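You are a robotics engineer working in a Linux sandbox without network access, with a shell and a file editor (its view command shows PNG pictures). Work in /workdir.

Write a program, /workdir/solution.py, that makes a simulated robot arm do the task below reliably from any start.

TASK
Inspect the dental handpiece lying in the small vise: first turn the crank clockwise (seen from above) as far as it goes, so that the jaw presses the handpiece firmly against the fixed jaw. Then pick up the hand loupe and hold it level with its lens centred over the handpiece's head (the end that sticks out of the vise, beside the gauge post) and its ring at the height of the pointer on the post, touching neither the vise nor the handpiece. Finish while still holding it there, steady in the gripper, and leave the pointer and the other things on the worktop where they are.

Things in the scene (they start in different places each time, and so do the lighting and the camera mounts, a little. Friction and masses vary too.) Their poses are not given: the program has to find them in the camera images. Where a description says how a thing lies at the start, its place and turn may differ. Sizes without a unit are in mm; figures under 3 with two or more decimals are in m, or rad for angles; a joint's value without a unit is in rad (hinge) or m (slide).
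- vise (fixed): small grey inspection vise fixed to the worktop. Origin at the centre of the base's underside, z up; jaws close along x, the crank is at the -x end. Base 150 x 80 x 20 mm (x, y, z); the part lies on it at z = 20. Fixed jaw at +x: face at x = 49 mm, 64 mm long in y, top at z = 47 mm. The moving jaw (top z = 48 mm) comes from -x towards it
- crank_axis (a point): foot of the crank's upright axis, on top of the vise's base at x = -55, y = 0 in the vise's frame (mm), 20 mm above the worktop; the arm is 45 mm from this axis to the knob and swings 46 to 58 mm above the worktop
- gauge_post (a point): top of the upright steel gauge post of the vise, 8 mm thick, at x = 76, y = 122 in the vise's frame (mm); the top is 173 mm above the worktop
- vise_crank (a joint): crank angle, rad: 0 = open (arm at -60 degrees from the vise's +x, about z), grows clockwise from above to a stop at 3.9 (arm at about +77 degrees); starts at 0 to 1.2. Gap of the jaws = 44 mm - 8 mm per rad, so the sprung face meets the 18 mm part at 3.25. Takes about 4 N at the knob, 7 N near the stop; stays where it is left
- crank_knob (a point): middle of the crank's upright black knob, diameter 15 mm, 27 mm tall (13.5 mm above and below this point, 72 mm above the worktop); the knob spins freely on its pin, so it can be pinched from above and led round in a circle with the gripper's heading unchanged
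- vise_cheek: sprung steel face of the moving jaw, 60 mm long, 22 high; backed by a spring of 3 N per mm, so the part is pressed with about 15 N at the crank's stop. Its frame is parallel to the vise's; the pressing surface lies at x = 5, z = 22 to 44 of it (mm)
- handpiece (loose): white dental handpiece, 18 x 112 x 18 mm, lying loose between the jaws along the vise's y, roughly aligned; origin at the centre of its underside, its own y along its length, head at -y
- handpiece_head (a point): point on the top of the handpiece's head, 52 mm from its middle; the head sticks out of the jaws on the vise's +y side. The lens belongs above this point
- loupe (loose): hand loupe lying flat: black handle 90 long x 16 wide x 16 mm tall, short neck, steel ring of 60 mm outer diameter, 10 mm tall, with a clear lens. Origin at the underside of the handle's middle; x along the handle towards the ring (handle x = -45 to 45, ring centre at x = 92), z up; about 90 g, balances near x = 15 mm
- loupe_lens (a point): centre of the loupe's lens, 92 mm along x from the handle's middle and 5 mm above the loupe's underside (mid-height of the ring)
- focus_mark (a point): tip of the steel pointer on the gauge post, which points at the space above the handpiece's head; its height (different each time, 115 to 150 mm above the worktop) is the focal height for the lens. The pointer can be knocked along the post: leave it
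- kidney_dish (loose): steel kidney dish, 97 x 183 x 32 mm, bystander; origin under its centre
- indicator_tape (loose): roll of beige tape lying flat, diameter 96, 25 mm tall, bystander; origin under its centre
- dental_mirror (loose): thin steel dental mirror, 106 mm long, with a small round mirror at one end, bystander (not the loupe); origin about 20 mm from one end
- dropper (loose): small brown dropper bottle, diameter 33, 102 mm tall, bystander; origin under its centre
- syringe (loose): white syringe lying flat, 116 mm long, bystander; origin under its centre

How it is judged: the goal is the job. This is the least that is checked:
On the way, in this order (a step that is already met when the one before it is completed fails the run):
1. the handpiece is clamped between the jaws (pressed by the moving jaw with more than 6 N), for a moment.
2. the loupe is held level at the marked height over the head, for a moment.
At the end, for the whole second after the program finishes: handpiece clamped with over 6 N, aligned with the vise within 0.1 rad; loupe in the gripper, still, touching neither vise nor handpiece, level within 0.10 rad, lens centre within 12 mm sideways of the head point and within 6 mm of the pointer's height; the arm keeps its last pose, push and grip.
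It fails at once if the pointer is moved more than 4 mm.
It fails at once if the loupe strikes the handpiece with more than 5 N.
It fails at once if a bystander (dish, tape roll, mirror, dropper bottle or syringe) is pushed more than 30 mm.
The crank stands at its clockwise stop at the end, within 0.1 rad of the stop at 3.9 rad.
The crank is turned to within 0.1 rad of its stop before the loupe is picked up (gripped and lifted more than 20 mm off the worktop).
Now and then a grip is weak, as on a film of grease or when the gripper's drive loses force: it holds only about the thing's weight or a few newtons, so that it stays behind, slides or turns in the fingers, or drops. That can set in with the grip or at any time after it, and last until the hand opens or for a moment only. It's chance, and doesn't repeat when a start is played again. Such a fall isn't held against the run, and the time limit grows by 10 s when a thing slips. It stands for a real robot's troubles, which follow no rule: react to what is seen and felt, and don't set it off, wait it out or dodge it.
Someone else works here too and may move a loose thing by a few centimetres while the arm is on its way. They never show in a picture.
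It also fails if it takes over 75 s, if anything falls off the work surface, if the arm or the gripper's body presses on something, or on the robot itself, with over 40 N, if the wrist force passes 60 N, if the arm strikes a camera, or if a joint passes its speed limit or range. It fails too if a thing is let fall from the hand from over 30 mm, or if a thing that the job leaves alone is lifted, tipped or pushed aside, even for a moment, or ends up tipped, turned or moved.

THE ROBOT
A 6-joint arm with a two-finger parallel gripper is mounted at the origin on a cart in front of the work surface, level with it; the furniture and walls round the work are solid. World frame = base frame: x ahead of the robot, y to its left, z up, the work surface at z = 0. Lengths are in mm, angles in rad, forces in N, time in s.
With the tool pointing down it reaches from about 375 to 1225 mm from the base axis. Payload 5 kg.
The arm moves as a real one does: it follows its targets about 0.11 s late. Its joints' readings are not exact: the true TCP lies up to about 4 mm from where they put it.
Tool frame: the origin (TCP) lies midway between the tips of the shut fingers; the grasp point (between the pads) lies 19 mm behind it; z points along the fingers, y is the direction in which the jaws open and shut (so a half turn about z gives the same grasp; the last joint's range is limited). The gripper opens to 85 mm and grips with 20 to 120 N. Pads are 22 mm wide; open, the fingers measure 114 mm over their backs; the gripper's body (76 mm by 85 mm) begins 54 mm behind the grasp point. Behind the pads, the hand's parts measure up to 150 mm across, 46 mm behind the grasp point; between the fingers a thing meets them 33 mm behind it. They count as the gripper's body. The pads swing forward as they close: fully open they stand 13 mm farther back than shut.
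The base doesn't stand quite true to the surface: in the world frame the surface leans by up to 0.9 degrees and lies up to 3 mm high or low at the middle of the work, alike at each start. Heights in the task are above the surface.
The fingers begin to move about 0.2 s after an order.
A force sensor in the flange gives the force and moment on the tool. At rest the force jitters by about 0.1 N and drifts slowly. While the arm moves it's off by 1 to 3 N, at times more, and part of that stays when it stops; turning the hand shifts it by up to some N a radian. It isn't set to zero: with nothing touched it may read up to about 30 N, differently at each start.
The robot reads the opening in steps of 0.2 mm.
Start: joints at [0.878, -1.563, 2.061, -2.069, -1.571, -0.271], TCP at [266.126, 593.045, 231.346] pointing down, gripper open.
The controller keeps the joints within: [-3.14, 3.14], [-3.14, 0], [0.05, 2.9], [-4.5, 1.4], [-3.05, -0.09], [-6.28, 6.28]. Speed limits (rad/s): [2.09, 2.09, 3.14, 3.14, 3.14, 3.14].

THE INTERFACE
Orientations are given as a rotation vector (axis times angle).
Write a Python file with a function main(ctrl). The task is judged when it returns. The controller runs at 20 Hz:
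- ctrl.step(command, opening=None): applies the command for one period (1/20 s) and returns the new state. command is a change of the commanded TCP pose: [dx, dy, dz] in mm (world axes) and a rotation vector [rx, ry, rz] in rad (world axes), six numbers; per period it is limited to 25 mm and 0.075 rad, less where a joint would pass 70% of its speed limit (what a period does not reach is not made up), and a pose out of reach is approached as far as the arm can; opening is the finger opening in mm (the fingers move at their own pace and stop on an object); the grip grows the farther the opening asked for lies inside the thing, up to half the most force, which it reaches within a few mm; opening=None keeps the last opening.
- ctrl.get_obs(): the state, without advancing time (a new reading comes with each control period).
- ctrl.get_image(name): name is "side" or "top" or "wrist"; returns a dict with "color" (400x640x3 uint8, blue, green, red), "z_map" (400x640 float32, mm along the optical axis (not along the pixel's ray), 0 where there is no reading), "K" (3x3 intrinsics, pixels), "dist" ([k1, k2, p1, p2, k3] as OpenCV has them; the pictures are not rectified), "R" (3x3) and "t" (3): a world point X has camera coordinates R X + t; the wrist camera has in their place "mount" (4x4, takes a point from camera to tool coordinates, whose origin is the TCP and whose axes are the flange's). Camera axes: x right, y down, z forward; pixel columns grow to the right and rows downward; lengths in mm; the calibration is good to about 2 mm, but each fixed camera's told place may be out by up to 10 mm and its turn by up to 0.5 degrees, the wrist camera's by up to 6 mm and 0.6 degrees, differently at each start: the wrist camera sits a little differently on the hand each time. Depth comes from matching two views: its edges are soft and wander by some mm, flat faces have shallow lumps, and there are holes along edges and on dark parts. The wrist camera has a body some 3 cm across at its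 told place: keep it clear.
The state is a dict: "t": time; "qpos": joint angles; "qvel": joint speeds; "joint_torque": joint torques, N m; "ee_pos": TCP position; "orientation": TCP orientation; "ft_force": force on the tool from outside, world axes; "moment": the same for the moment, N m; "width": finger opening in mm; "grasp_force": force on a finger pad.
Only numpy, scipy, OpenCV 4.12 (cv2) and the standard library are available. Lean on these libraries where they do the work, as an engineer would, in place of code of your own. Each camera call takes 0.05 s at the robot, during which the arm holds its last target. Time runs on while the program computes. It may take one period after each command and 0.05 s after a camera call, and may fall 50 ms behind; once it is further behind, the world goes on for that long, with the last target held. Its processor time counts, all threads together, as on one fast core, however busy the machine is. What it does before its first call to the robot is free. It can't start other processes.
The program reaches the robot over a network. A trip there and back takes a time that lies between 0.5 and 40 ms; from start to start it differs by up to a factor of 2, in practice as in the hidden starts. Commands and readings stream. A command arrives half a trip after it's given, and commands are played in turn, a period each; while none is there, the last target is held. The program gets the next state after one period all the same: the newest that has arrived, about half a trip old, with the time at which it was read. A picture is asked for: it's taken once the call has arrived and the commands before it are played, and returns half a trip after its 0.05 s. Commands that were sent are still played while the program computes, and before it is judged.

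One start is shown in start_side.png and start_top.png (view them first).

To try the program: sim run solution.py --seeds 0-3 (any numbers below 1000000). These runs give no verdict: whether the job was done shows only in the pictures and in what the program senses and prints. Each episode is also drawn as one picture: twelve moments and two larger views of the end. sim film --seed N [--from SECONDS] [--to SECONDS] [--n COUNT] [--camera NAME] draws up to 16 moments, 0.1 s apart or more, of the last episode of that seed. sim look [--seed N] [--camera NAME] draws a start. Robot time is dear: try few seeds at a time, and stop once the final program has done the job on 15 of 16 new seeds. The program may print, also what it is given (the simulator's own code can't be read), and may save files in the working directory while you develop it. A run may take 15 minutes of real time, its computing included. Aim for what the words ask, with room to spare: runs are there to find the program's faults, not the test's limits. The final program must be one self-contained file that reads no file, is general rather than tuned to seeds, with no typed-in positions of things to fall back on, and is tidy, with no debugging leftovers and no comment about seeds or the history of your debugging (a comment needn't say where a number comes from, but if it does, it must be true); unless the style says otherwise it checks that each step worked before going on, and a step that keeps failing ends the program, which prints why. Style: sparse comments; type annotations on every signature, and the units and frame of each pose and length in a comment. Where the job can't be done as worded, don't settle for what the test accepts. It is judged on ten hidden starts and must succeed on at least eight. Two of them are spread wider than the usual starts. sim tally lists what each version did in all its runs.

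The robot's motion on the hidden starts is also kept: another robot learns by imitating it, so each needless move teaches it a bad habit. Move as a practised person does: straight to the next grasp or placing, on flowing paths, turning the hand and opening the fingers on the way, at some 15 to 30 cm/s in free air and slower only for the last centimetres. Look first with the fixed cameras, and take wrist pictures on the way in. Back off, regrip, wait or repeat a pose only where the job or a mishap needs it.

View /workdir/start_side.png

View /workdir/start_top.png

```bash
cd /workdir; ls -la; sim --help; sim run --help; sim look --help; nproc; python3 -c "import matplotlib; print(1)"
```

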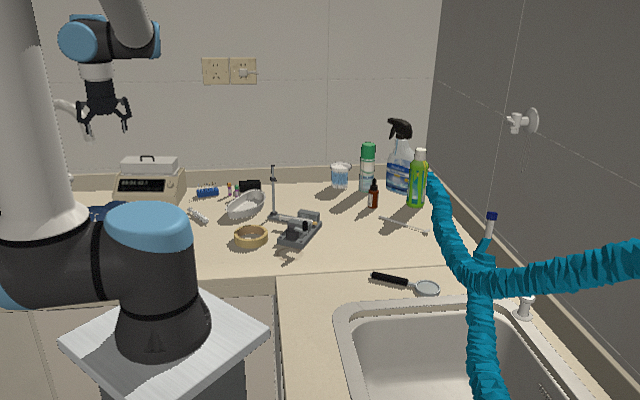

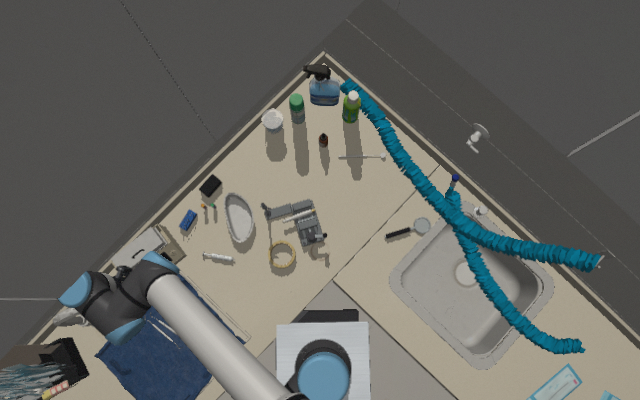

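```text
total 788
drwxr-xr-x  3 agent agent   4096 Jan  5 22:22 .
drwxr-xr-x 23 root  root    4096 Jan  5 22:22 ..
drwxr-xr-x  2 agent agent   4096 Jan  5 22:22 pics
-rw-r--r--  1 agent agent 424549 Jan  1  1970 start_side.png
-rw-r--r--  1 agent agent 367198 Jan  1  1970 start_top.png
usage: sim [-h] {run,look,film,tally} ...

positional arguments:
  {run,look,film,tally}

options:
  -h, --help            show this help message and exit
usage: sim run [-h] [--seeds SEEDS] [--film] program

positional arguments:
  program

options:
  -h, --help     show this help message and exit
  --seeds SEEDS
  --film
usage: sim look [-h] [--seed SEED] [--camera CAMERA]

options:
  -h, --help       show this help message and exit
  --seed SEED
  --camera CAMERA
4
Traceback (most recent call last):
  File "<string>", line 1, in <module>
    import matplotlib; print(1)
    ^^^^^^^^^^^^^^^^^
ModuleNotFoundError: No module named 'matplotlib'
```

```bash
cd /workdir; mkdir -p data; cat > grab.py <<'E'
import pickle, time, numpy as np, os
def main(ctrl):
    d={n:ctrl.get_image(n) for n in ("top","side","wrist")}
    d['top2']=ctrl.get_image('top')
    d['obs']=ctrl.get_obs()
    key="%08.3f"%abs(d['top']['t'][0])
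    pickle.dump(d,open(f"data/s_{key}.pkl","wb"))
    print(key)
E
time sim run grab.py --seeds 0-7; ls data pics; sim tally
```

```text
seed 0: ran (1.6 s)
  peaks (forces smoothed over 0.04 s; joint_speed as a share of its limit): {'wrist_N': 0.02, 'joint_speed': 0.0}
  printed:
    0024.646
seed 1: ran (1.59 s)
  peaks (forces smoothed over 0.04 s; joint_speed as a share of its limit): {'wrist_N': 0.02, 'joint_speed': 0.0}
  printed:
    0024.409
seed 2: ran (1.63 s)
  peaks (forces smoothed over 0.04 s; joint_speed as a share of its limit): {'wrist_N': 0.02, 'joint_speed': 0.0}
  printed:
    0031.470
seed 3: ran (1.62 s)
  peaks (forces smoothed over 0.04 s; joint_speed as a share of its limit): {'wrist_N': 0.02, 'joint_speed': 0.0}
  printed:
    0014.688
seed 4: ran (1.58 s)
  peaks (forces smoothed over 0.04 s; joint_speed as a share of its limit): {'wrist_N': 0.02, 'joint_speed': 0.0}
  printed:
    0023.022
seed 5: ran (1.62 s)
  peaks (forces smoothed over 0.04 s; joint_speed as a share of its limit): {'wrist_N': 0.02, 'joint_speed': 0.0}
  printed:
    0020.704
seed 6: ran (1.58 s)
  peaks (forces smoothed over 0.04 s; joint_speed as a share of its limit): {'wrist_N': 0.02, 'joint_speed': 0.0}
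  printed:
    0012.359
seed 7: ran (1.58 s)
  peaks (forces smoothed over 0.04 s; joint_speed as a share of its limit): {'wrist_N': 0.02, 'joint_speed': 0.0}
  printed:
    0004.485
8 run
data:
s_0004.485.pkl
s_0012.359.pkl
s_0014.688.pkl
s_0020.704.pkl
s_0023.022.pkl
s_0024.409.pkl
s_0024.646.pkl
s_0031.470.pkl

pics:
version 1, grab.py: 8 runs, on seeds 0-7; peak wrist force 0 N, highest fall 0 mm, largest shift of a thing to be left alone 0 mm
The program as it stands hasn't run.

real	0m13.938s
user	0m0.017s
sys	0m0.009s
```

```bash
cd /workdir; i=0; for k in 0024.646 0024.409 0031.470 0014.688 0023.022 0020.704 0012.359 0004.485; do mv data/s_$k.pkl data/s$i.pkl; i=$((i+1)); done
cat > v.py <<'E'
import pickle,numpy as np,cv2
np.set_printoptions(precision=3,suppress=True)
d=pickle.load(open('data/s0.pkl','rb'))
for n in('top','side','wrist'):
    print(n,{k:v for k,v in d[n].items() if k not in('color','z_map')})
    if 'R' in d[n]: print(-d[n]['R'].T@d[n]['t'])
print(d['obs'])
ims=[];s=[]
for i in range(8):
    d=pickle.load(open(f'data/s{i}.pkl','rb'))
    ims.append(cv2.resize(d['top']['color'][110:330,180:480],None,fx=2,fy=2,interpolation=cv2.INTER_CUBIC))
    s.append(cv2.resize(d['side']['color'][120:340,170:470],None,fx=2,fy=2,interpolation=cv2.INTER_CUBIC))
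ims.append(cv2.resize(d['wrist']['color'],(600,440)));s.append(ims[-1])
cv2.imwrite('a.png',np.vstack([np.hstack(ims[i:i+3]) for i in(0,3,6)]))
cv2.imwrite('b.png',np.vstack([np.hstack(s[i:i+3]) for i in(0,3,6)]))
E
python3 v.py
```

View /workdir/a.png

View /workdir/b.png

```text
top {'K': array([[478.661,   0.   , 314.582],
       [  0.   , 478.661, 206.12 ],
       [  0.   ,   0.   ,   1.   ]]), 'dist': array([-0.108,  0.   ,  0.   ,  0.   ,  0.   ]), 'R': array([[-0.   , -1.   , -0.005],
       [-0.984,  0.001, -0.18 ],
       [ 0.18 ,  0.005, -0.984]]), 't': array([  24.646,  559.847, 1594.957])}
[ 263.64    16.355 1669.776]
side {'K': array([[469.74 ,   0.   , 313.358],
       [  0.   , 469.74 , 198.159],
       [  0.   ,   0.   ,   1.   ]]), 'dist': array([0.005, 0.   , 0.   , 0.   , 0.   ]), 'R': array([[ 0.581, -0.813, -0.033],
       [-0.351, -0.214, -0.911],
       [ 0.734,  0.541, -0.41 ]]), 't': array([-304.954,  292.859,  981.322])}
[-440.371 -716.484  659.151]
wrist {'K': array([[286.719,   0.   , 319.46 ],
       [  0.   , 286.719, 197.413],
       [  0.   ,   0.   ,   1.   ]]), 'dist': array([0.004, 0.   , 0.   , 0.   , 0.   ]), 'mount': array([[   0.   ,   -0.95 ,   -0.312,   80.178],
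       [   1.   ,    0.   ,   -0.   ,  -22.205],
       [   0.   ,   -0.312,    0.95 , -142.192],
       [   0.   ,    0.   ,    0.   ,    1.   ]])}
{'t': 0.2917, 'qpos': array([ 0.878, -1.563,  2.061, -2.069, -1.571, -0.271]), 'qvel': array([-0.001, -0.001,  0.001,  0.001,  0.001, -0.001]), 'joint_torque': array([ -0.324, -42.286, -41.371,  -4.09 ,   0.025,   0.011]), 'ee_pos': array([266.124, 593.045, 231.348]), 'orientation': array([-2.637, -1.707, -0.   ]), 'ft_force': array([  6.669,  12.094, -20.75 ]), 'moment': array([ 0.294, -0.38 , -0.138]), 'grasp_force': 0.0, 'width': 85.47}
```

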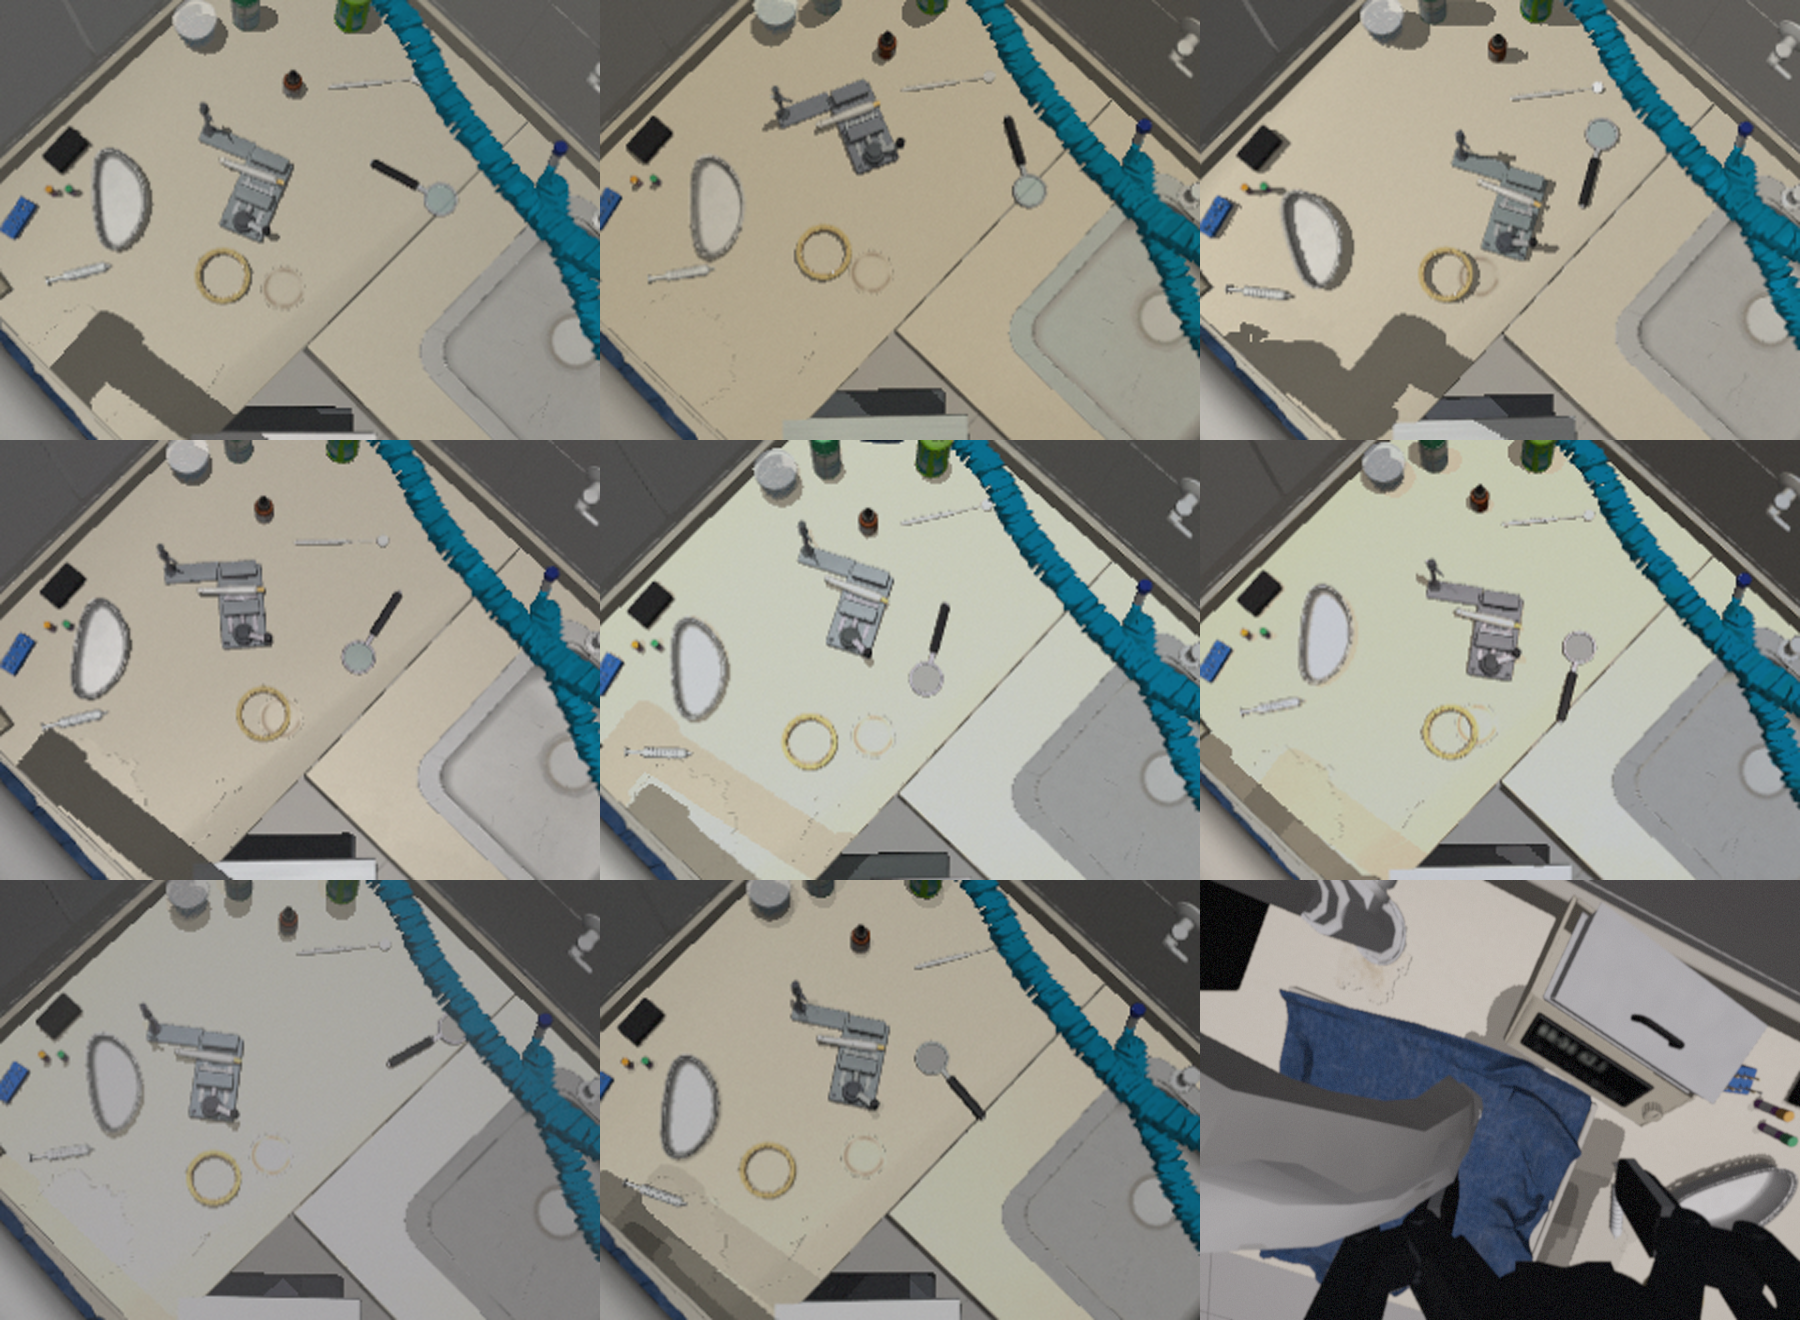

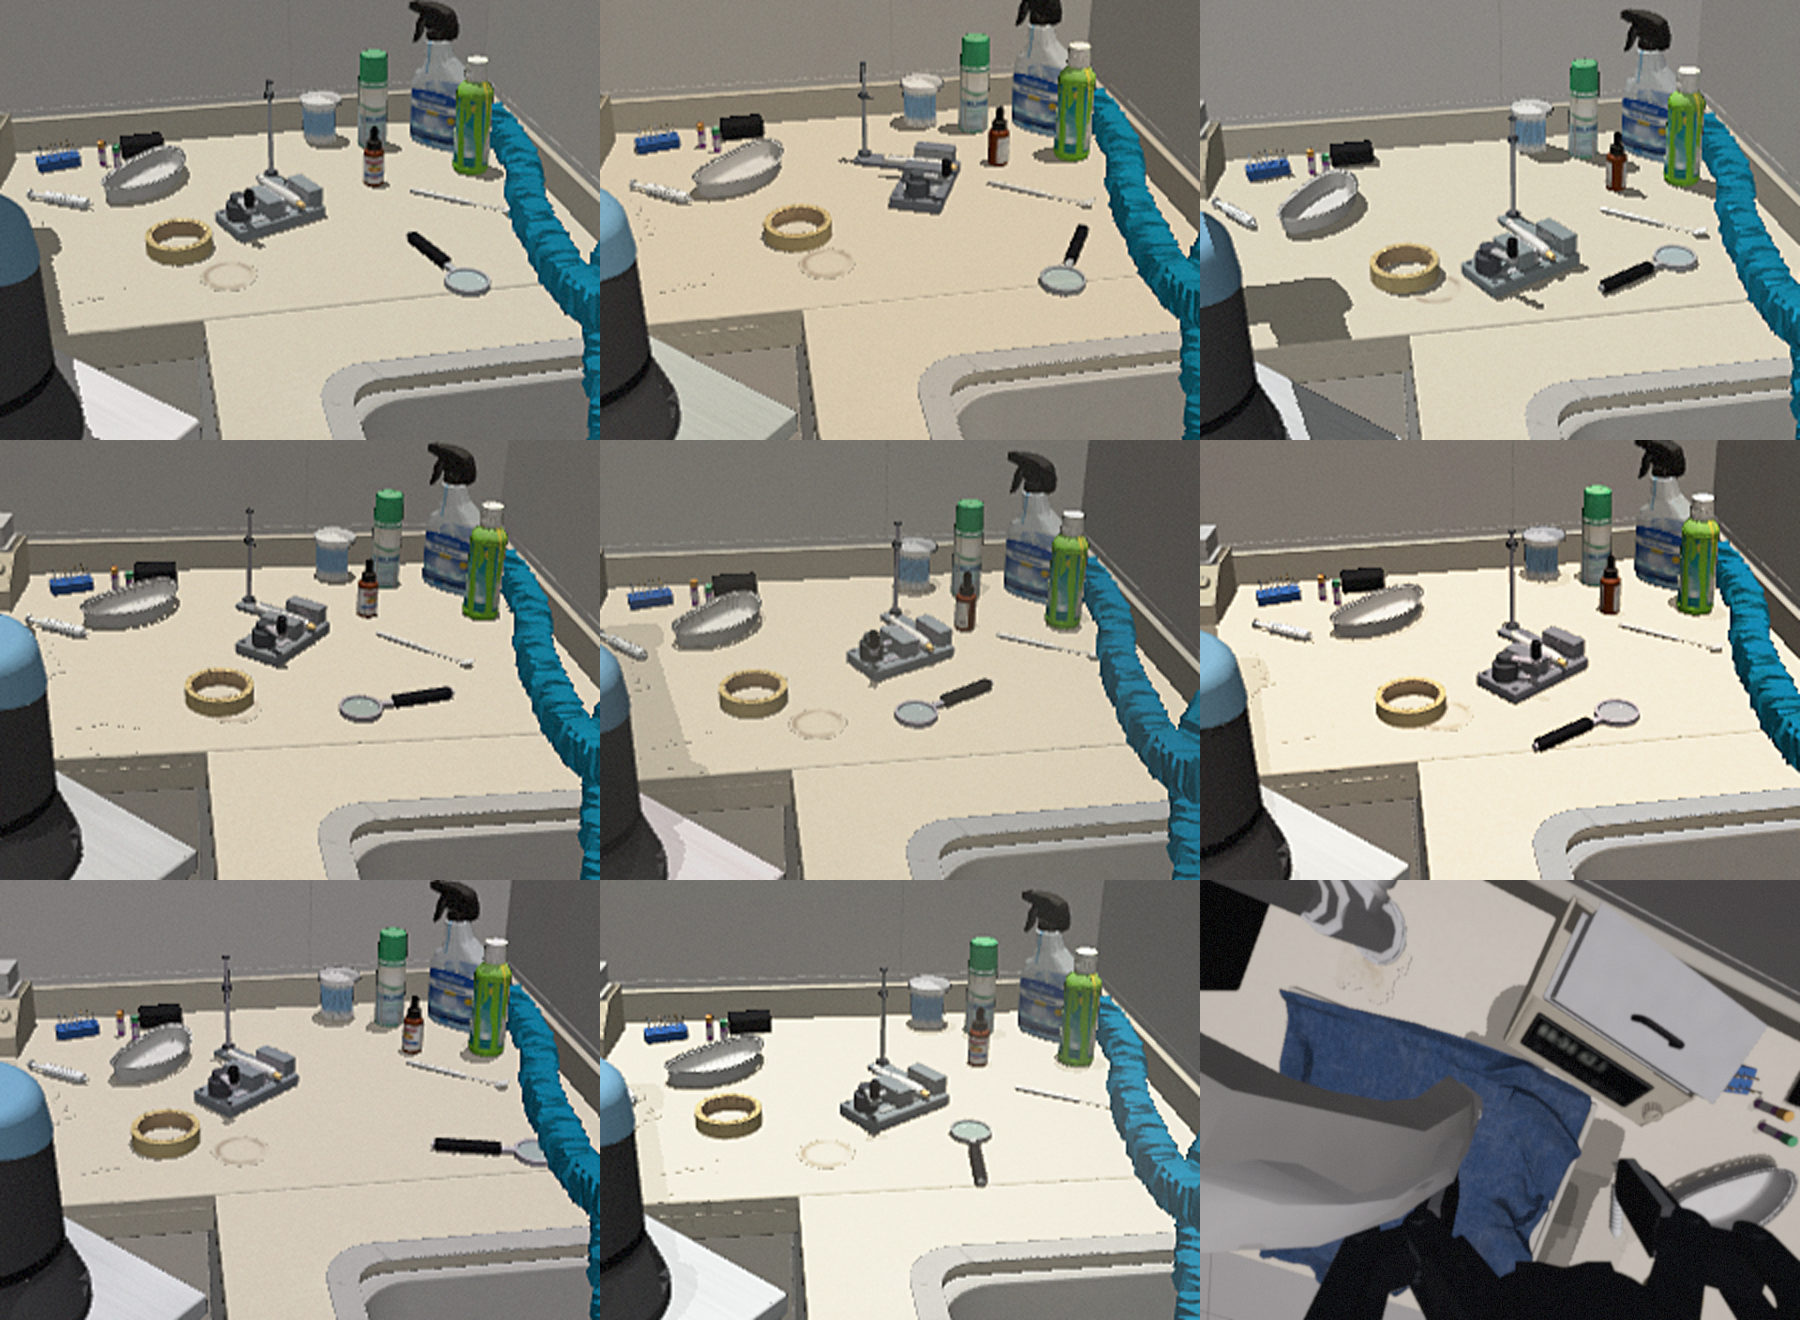

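```bash
cd /workdir; cat > u.py <<'E'
import pickle,numpy as np,cv2
from scipy.spatial.transform import Rotation as Rot
np.set_printoptions(precision=3,suppress=True,linewidth=160)
def cloud(im,obs=None):
    v,u=np.mgrid[:400,:640]
    n=cv2.undistortPoints(np.stack([u,v],-1).reshape(-1,1,2).astype(np.float32),im['K'],im['dist']).reshape(400,640,2)
    P=np.dstack([n,np.ones((400,640))])*im['z_map'][...,None]
    if 'R' in im: return (P-im['t'])@im['R']
    T=np.eye(4);T[:3,:3]=Rot.from_rotvec(obs['orientation']).as_matrix();T[:3,3]=obs['ee_pos'];T=T@im['mount']
    return P@T[:3,:3].T+T[:3,3]
def cm(z,lo,hi,ok):
    c=cv2.applyColorMap(np.clip((z-lo)/(hi-lo)*255,0,255).astype(np.uint8),cv2.COLORMAP_TURBO);c[~ok]=0;return c
E
cat > v.py <<'E'
from u import *
ims=[]
for i in range(3):
    d=pickle.load(open(f'data/s{i}.pkl','rb'))
    P=cloud(d['top']);ok=d['top']['z_map']>0
    ims.append(cv2.resize(cm(P[...,2],-20,80,ok)[110:330,180:480],None,fx=2,fy=2,interpolation=0))
    ims.append(cv2.resize(cm(P[...,2],0,800,ok),(600,440),interpolation=0))
    if i==0:
        c=d['top']['color'].astype(int);m=ok&(c[...,0]>c[...,2]+60)&(c[...,1]>c[...,2]+50)
        Q=P[m]
        for x in range(100,1150,50):
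            q=Q[abs(Q[:,0]-x)<25]
            if len(q): 
                q=q[q[:,1]>q[:,1].max()-50];print(x,q[:,1].max(),np.median(q[:,2]))
    P=cloud(d['side']);ok=d['side']['z_map']>0
    ims.append(cv2.resize(cm(P[...,2],-20,180,ok)[120:340,170:470],None,fx=2,fy=2,interpolation=0))
cv2.imwrite('a.png',np.vstack([np.hstack(ims[i:i+3]) for i in(0,3,6)]))
E
python3 v.py
```

View /workdir/a.png

```text
100 -648.3465903130824 48.98852093224911
150 -616.2611972048713 49.34344835502922
200 -576.6931386625822 49.64688233084466
250 -547.2087050668415 47.01688719931376
300 -520.3222770611158 40.17676808812065
350 -502.1965735340896 39.12413652803775
400 -485.9679786367477 54.74619236978008
450 -444.880207569731 109.21028301031006
500 -405.3414105083948 89.32719426177745
550 -371.37961587878743 75.84065390069134
600 -331.3161351080484 68.86710393149474
650 -298.3882379021285 69.19185929692118
700 -261.7616326103885 71.29889801969617
750 -238.07195911390536 68.82076771378108
800 -218.79813807456412 69.9170560404457
850 -187.12726479874166 67.06909131120248
900 -158.92759176388347 71.91825519857966
950 -106.1832629200612 78.9588786285921
1000 -91.1191400855377 73.21039025600336
```

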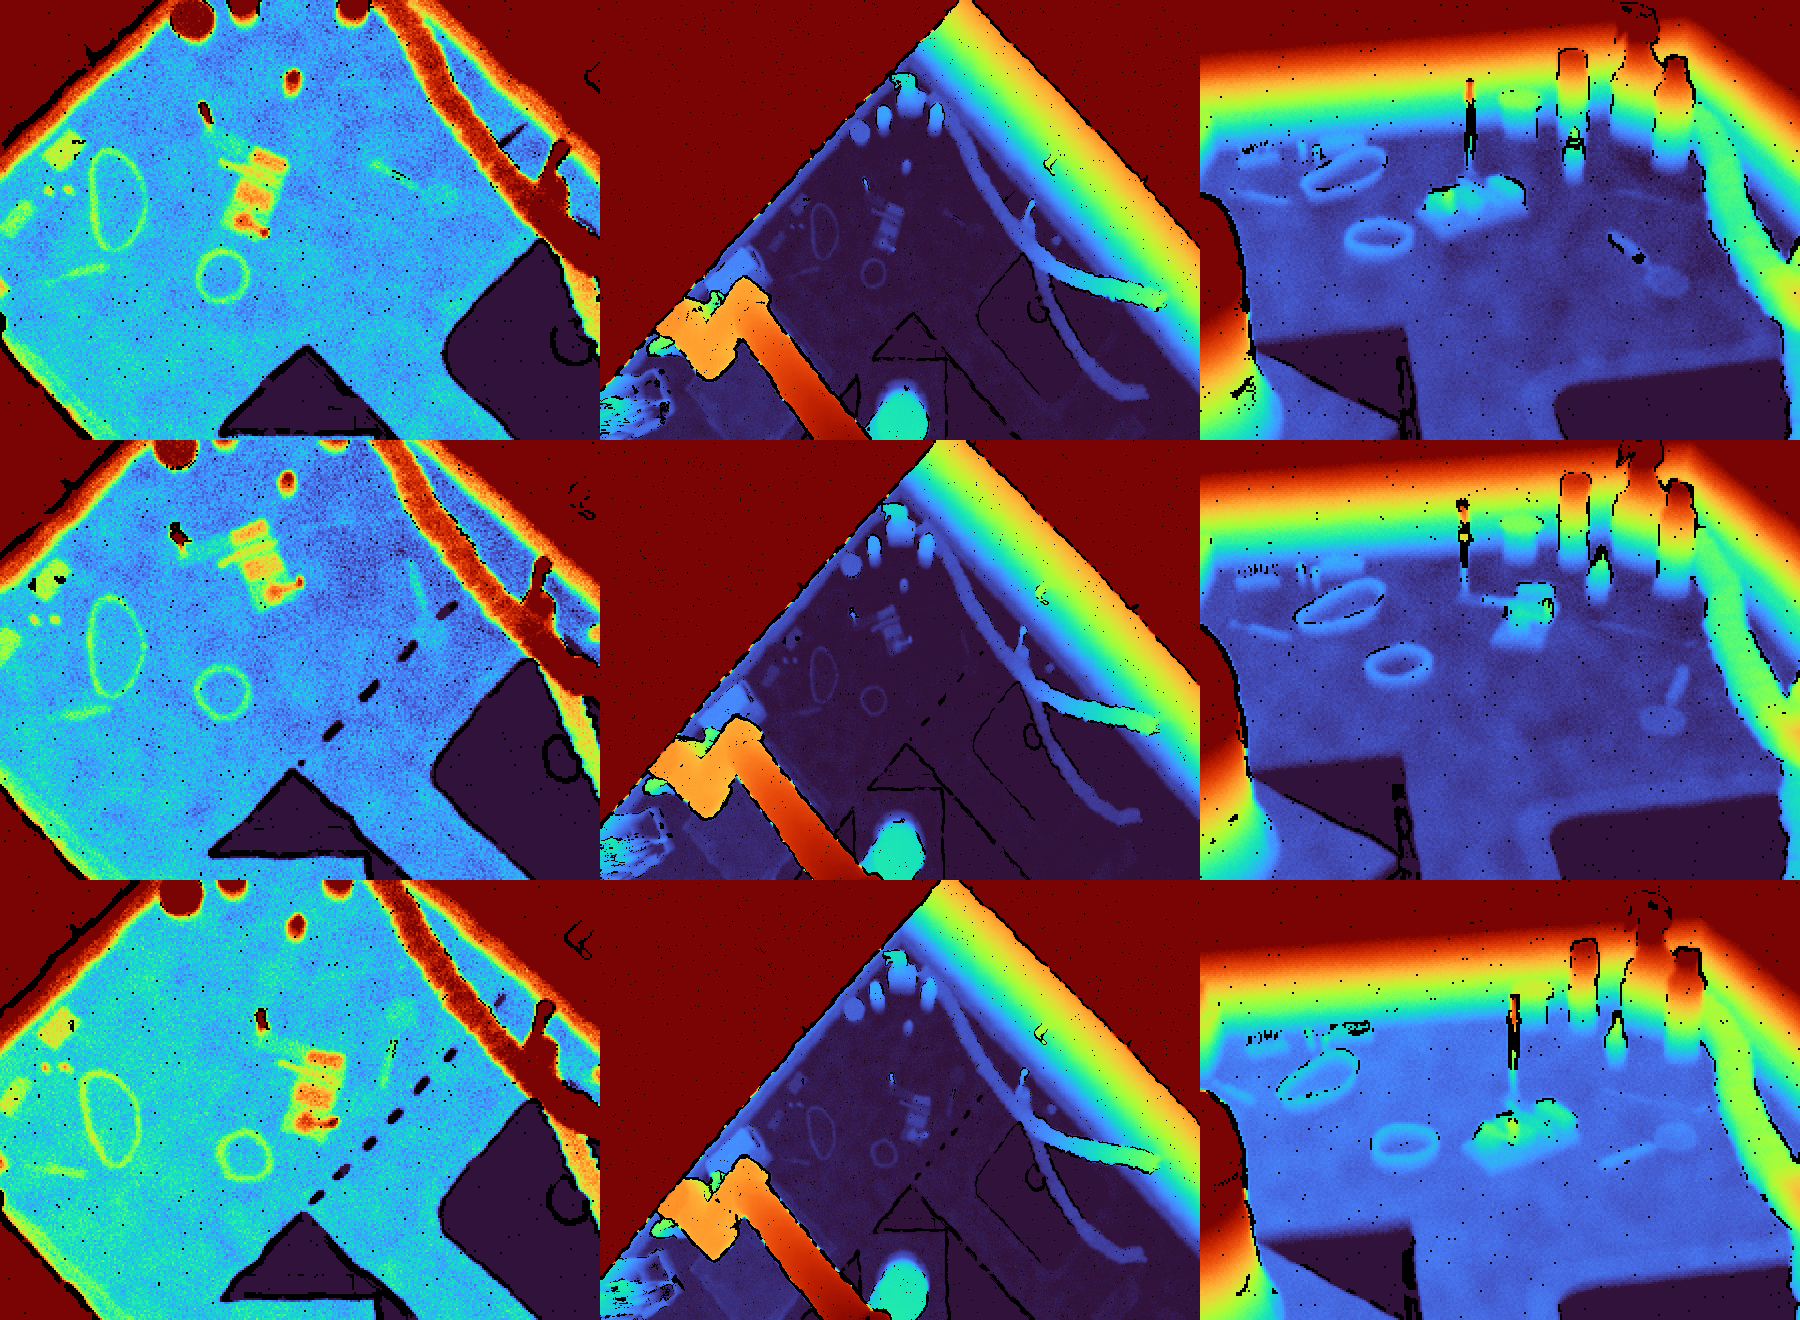

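```bash
cd /workdir; cat > v.py <<'E'
from u import *
ims=[]
for i in range(8):
    d=pickle.load(open(f'data/s{i}.pkl','rb'));w=d['wrist']
    print(w['mount'][:3,3],Rot.from_matrix(w['mount'][:3,:3]).as_rotvec(),w['K'][[0,0,1],[0,2,2]],w['dist'][0],d['obs']['width'],d['obs']['ee_pos'])
    P=cloud(w,{'orientation':np.zeros(3),'ee_pos':np.zeros(3)})
    if i<3:
        g=(255*(w['color']/255.)**.5).astype(np.uint8)
        ims.append(np.hstack([g,cm(P[...,2],-100,20,w['z_map']>0)]))
cv2.imwrite('a.png',np.vstack(ims))
E
python3 v.py
```

View /workdir/a.png

```text
[  80.178  -22.205 -142.192] [-0.249 -0.249  1.556] [286.719 319.46  197.413] 0.003999470414586755 85.47 [266.124 593.045 231.348]
[  80.178  -22.207 -142.195] [-0.249 -0.249  1.556] [286.719 319.46  197.413] 0.003999470414586755 85.47 [266.127 593.045 231.348]
[  80.174  -22.212 -142.197] [-0.249 -0.249  1.556] [286.719 319.46  197.413] 0.003999470414586755 85.47 [266.126 593.046 231.347]
[  80.177  -22.207 -142.194] [-0.249 -0.249  1.556] [286.719 319.46  197.413] 0.003999470414586755 85.47 [266.123 593.047 231.349]
[  80.179  -22.206 -142.195] [-0.249 -0.249  1.556] [286.719 319.46  197.413] 0.003999470414586755 85.47 [266.126 593.044 231.344]
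[  80.174  -22.211 -142.195] [-0.249 -0.249  1.556] [286.719 319.46  197.413] 0.003999470414586755 85.47 [266.124 593.045 231.344]
[  80.178  -22.207 -142.194] [-0.249 -0.249  1.556] [286.719 319.46  197.413] 0.003999470414586755 85.47 [266.126 593.046 231.347]
[  80.181  -22.207 -142.198] [-0.249 -0.249  1.556] [286.719 319.46  197.413] 0.003999470414586755 85.47 [266.125 593.044 231.35 ]
```

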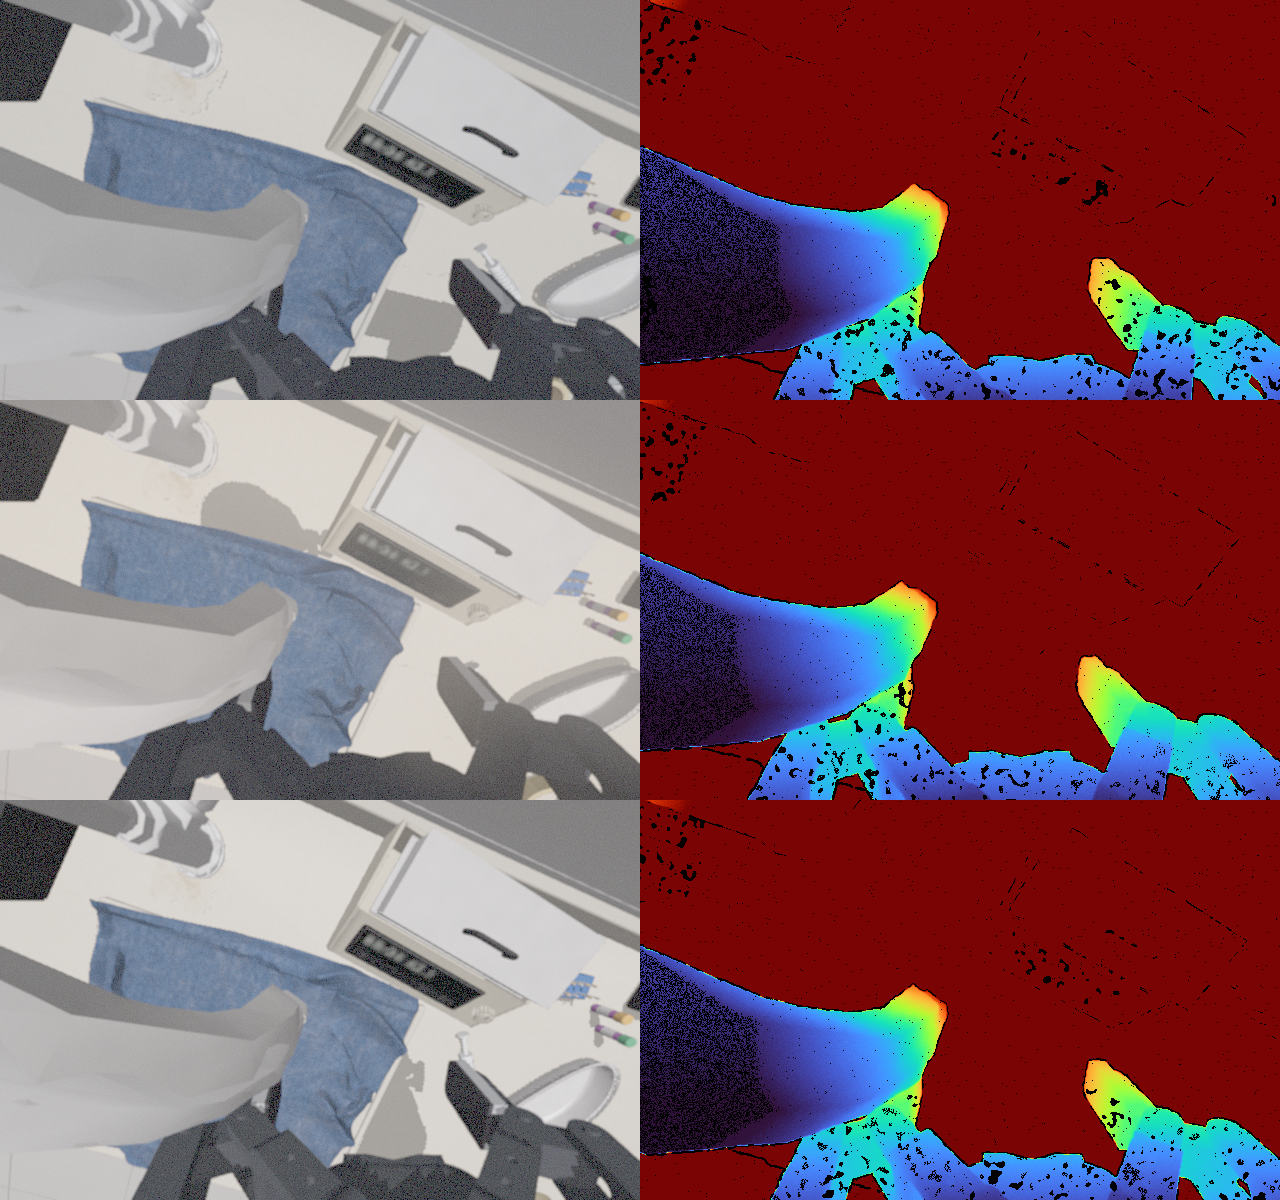

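```bash
cd /workdir; cat >> u.py <<'E'
def scat(P,a,b,lim,s=4,col=None,size=None,grid=10):
    (a0,a1),(b0,b1)=lim
    im=np.full((int((b1-b0)*s),int((a1-a0)*s),3),255,np.uint8)
    for g in range(int(np.ceil(a0/grid))*grid,int(a1),grid):
        cv2.line(im,(int((g-a0)*s),0),(int((g-a0)*s),9999),(220,220,220));cv2.putText(im,str(g),(int((g-a0)*s),10),0,.33,(0,0,0))
    for g in range(int(np.ceil(b0/grid))*grid,int(b1),grid):
        cv2.line(im,(0,int((b1-g)*s)),(9999,int((b1-g)*s)),(220,220,220));cv2.putText(im,str(g),(0,int((b1-g)*s)),0,.33,(0,0,0))
    x=((P[:,a]-a0)*s).astype(int);y=((b1-P[:,b])*s).astype(int);k=(x>=0)&(y>=0)&(x<im.shape[1]-1)&(y<im.shape[0]-1)
    for dx in(0,1):
        for dy in (0,1): im[y[k]+dy,x[k]+dx]=(0,0,200) if col is None else col[k]
    return im
def colz(z,lo,hi): return cm(z[:,None],lo,hi,np.ones((len(z),1),bool))[:,0]
E
cat > v.py <<'E'
from u import *
d=pickle.load(open(f'data/s1.pkl','rb'));w=d['wrist']
P=cloud(w,d['obs'])[w['z_map']>0];P=np.vstack([P,cloud(d['side'])[d['side']['z_map']>0],cloud(d['top'])[d['top']['z_map']>0]]);P=P[(P[:,2]>60)&(P[:,2]<420)];P=P[np.argsort(P[:,2])]
a=scat(P,0,1,((0,1200),(-500,900)),.7,colz(P[:,2],0,420),grid=100)
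P=cloud(w,{'orientation':np.zeros(3),'ee_pos':np.zeros(3)})[w['z_map']>0];P=P[(P[:,2]<10)&(P[:,2]>-50)&(P[:,0]<30)]
b=np.vstack([scat(P,1,0,((20,80),(-20,29)),10,colz(P[:,2],-50,0)),scat(P,1,2,((20,80),(-49,0)),10,colz(P[:,0],-20,20))])
cv2.imwrite('a.png',np.hstack([a[:979],b[:979]]))
E
python3 v.py
```

View /workdir/a.png

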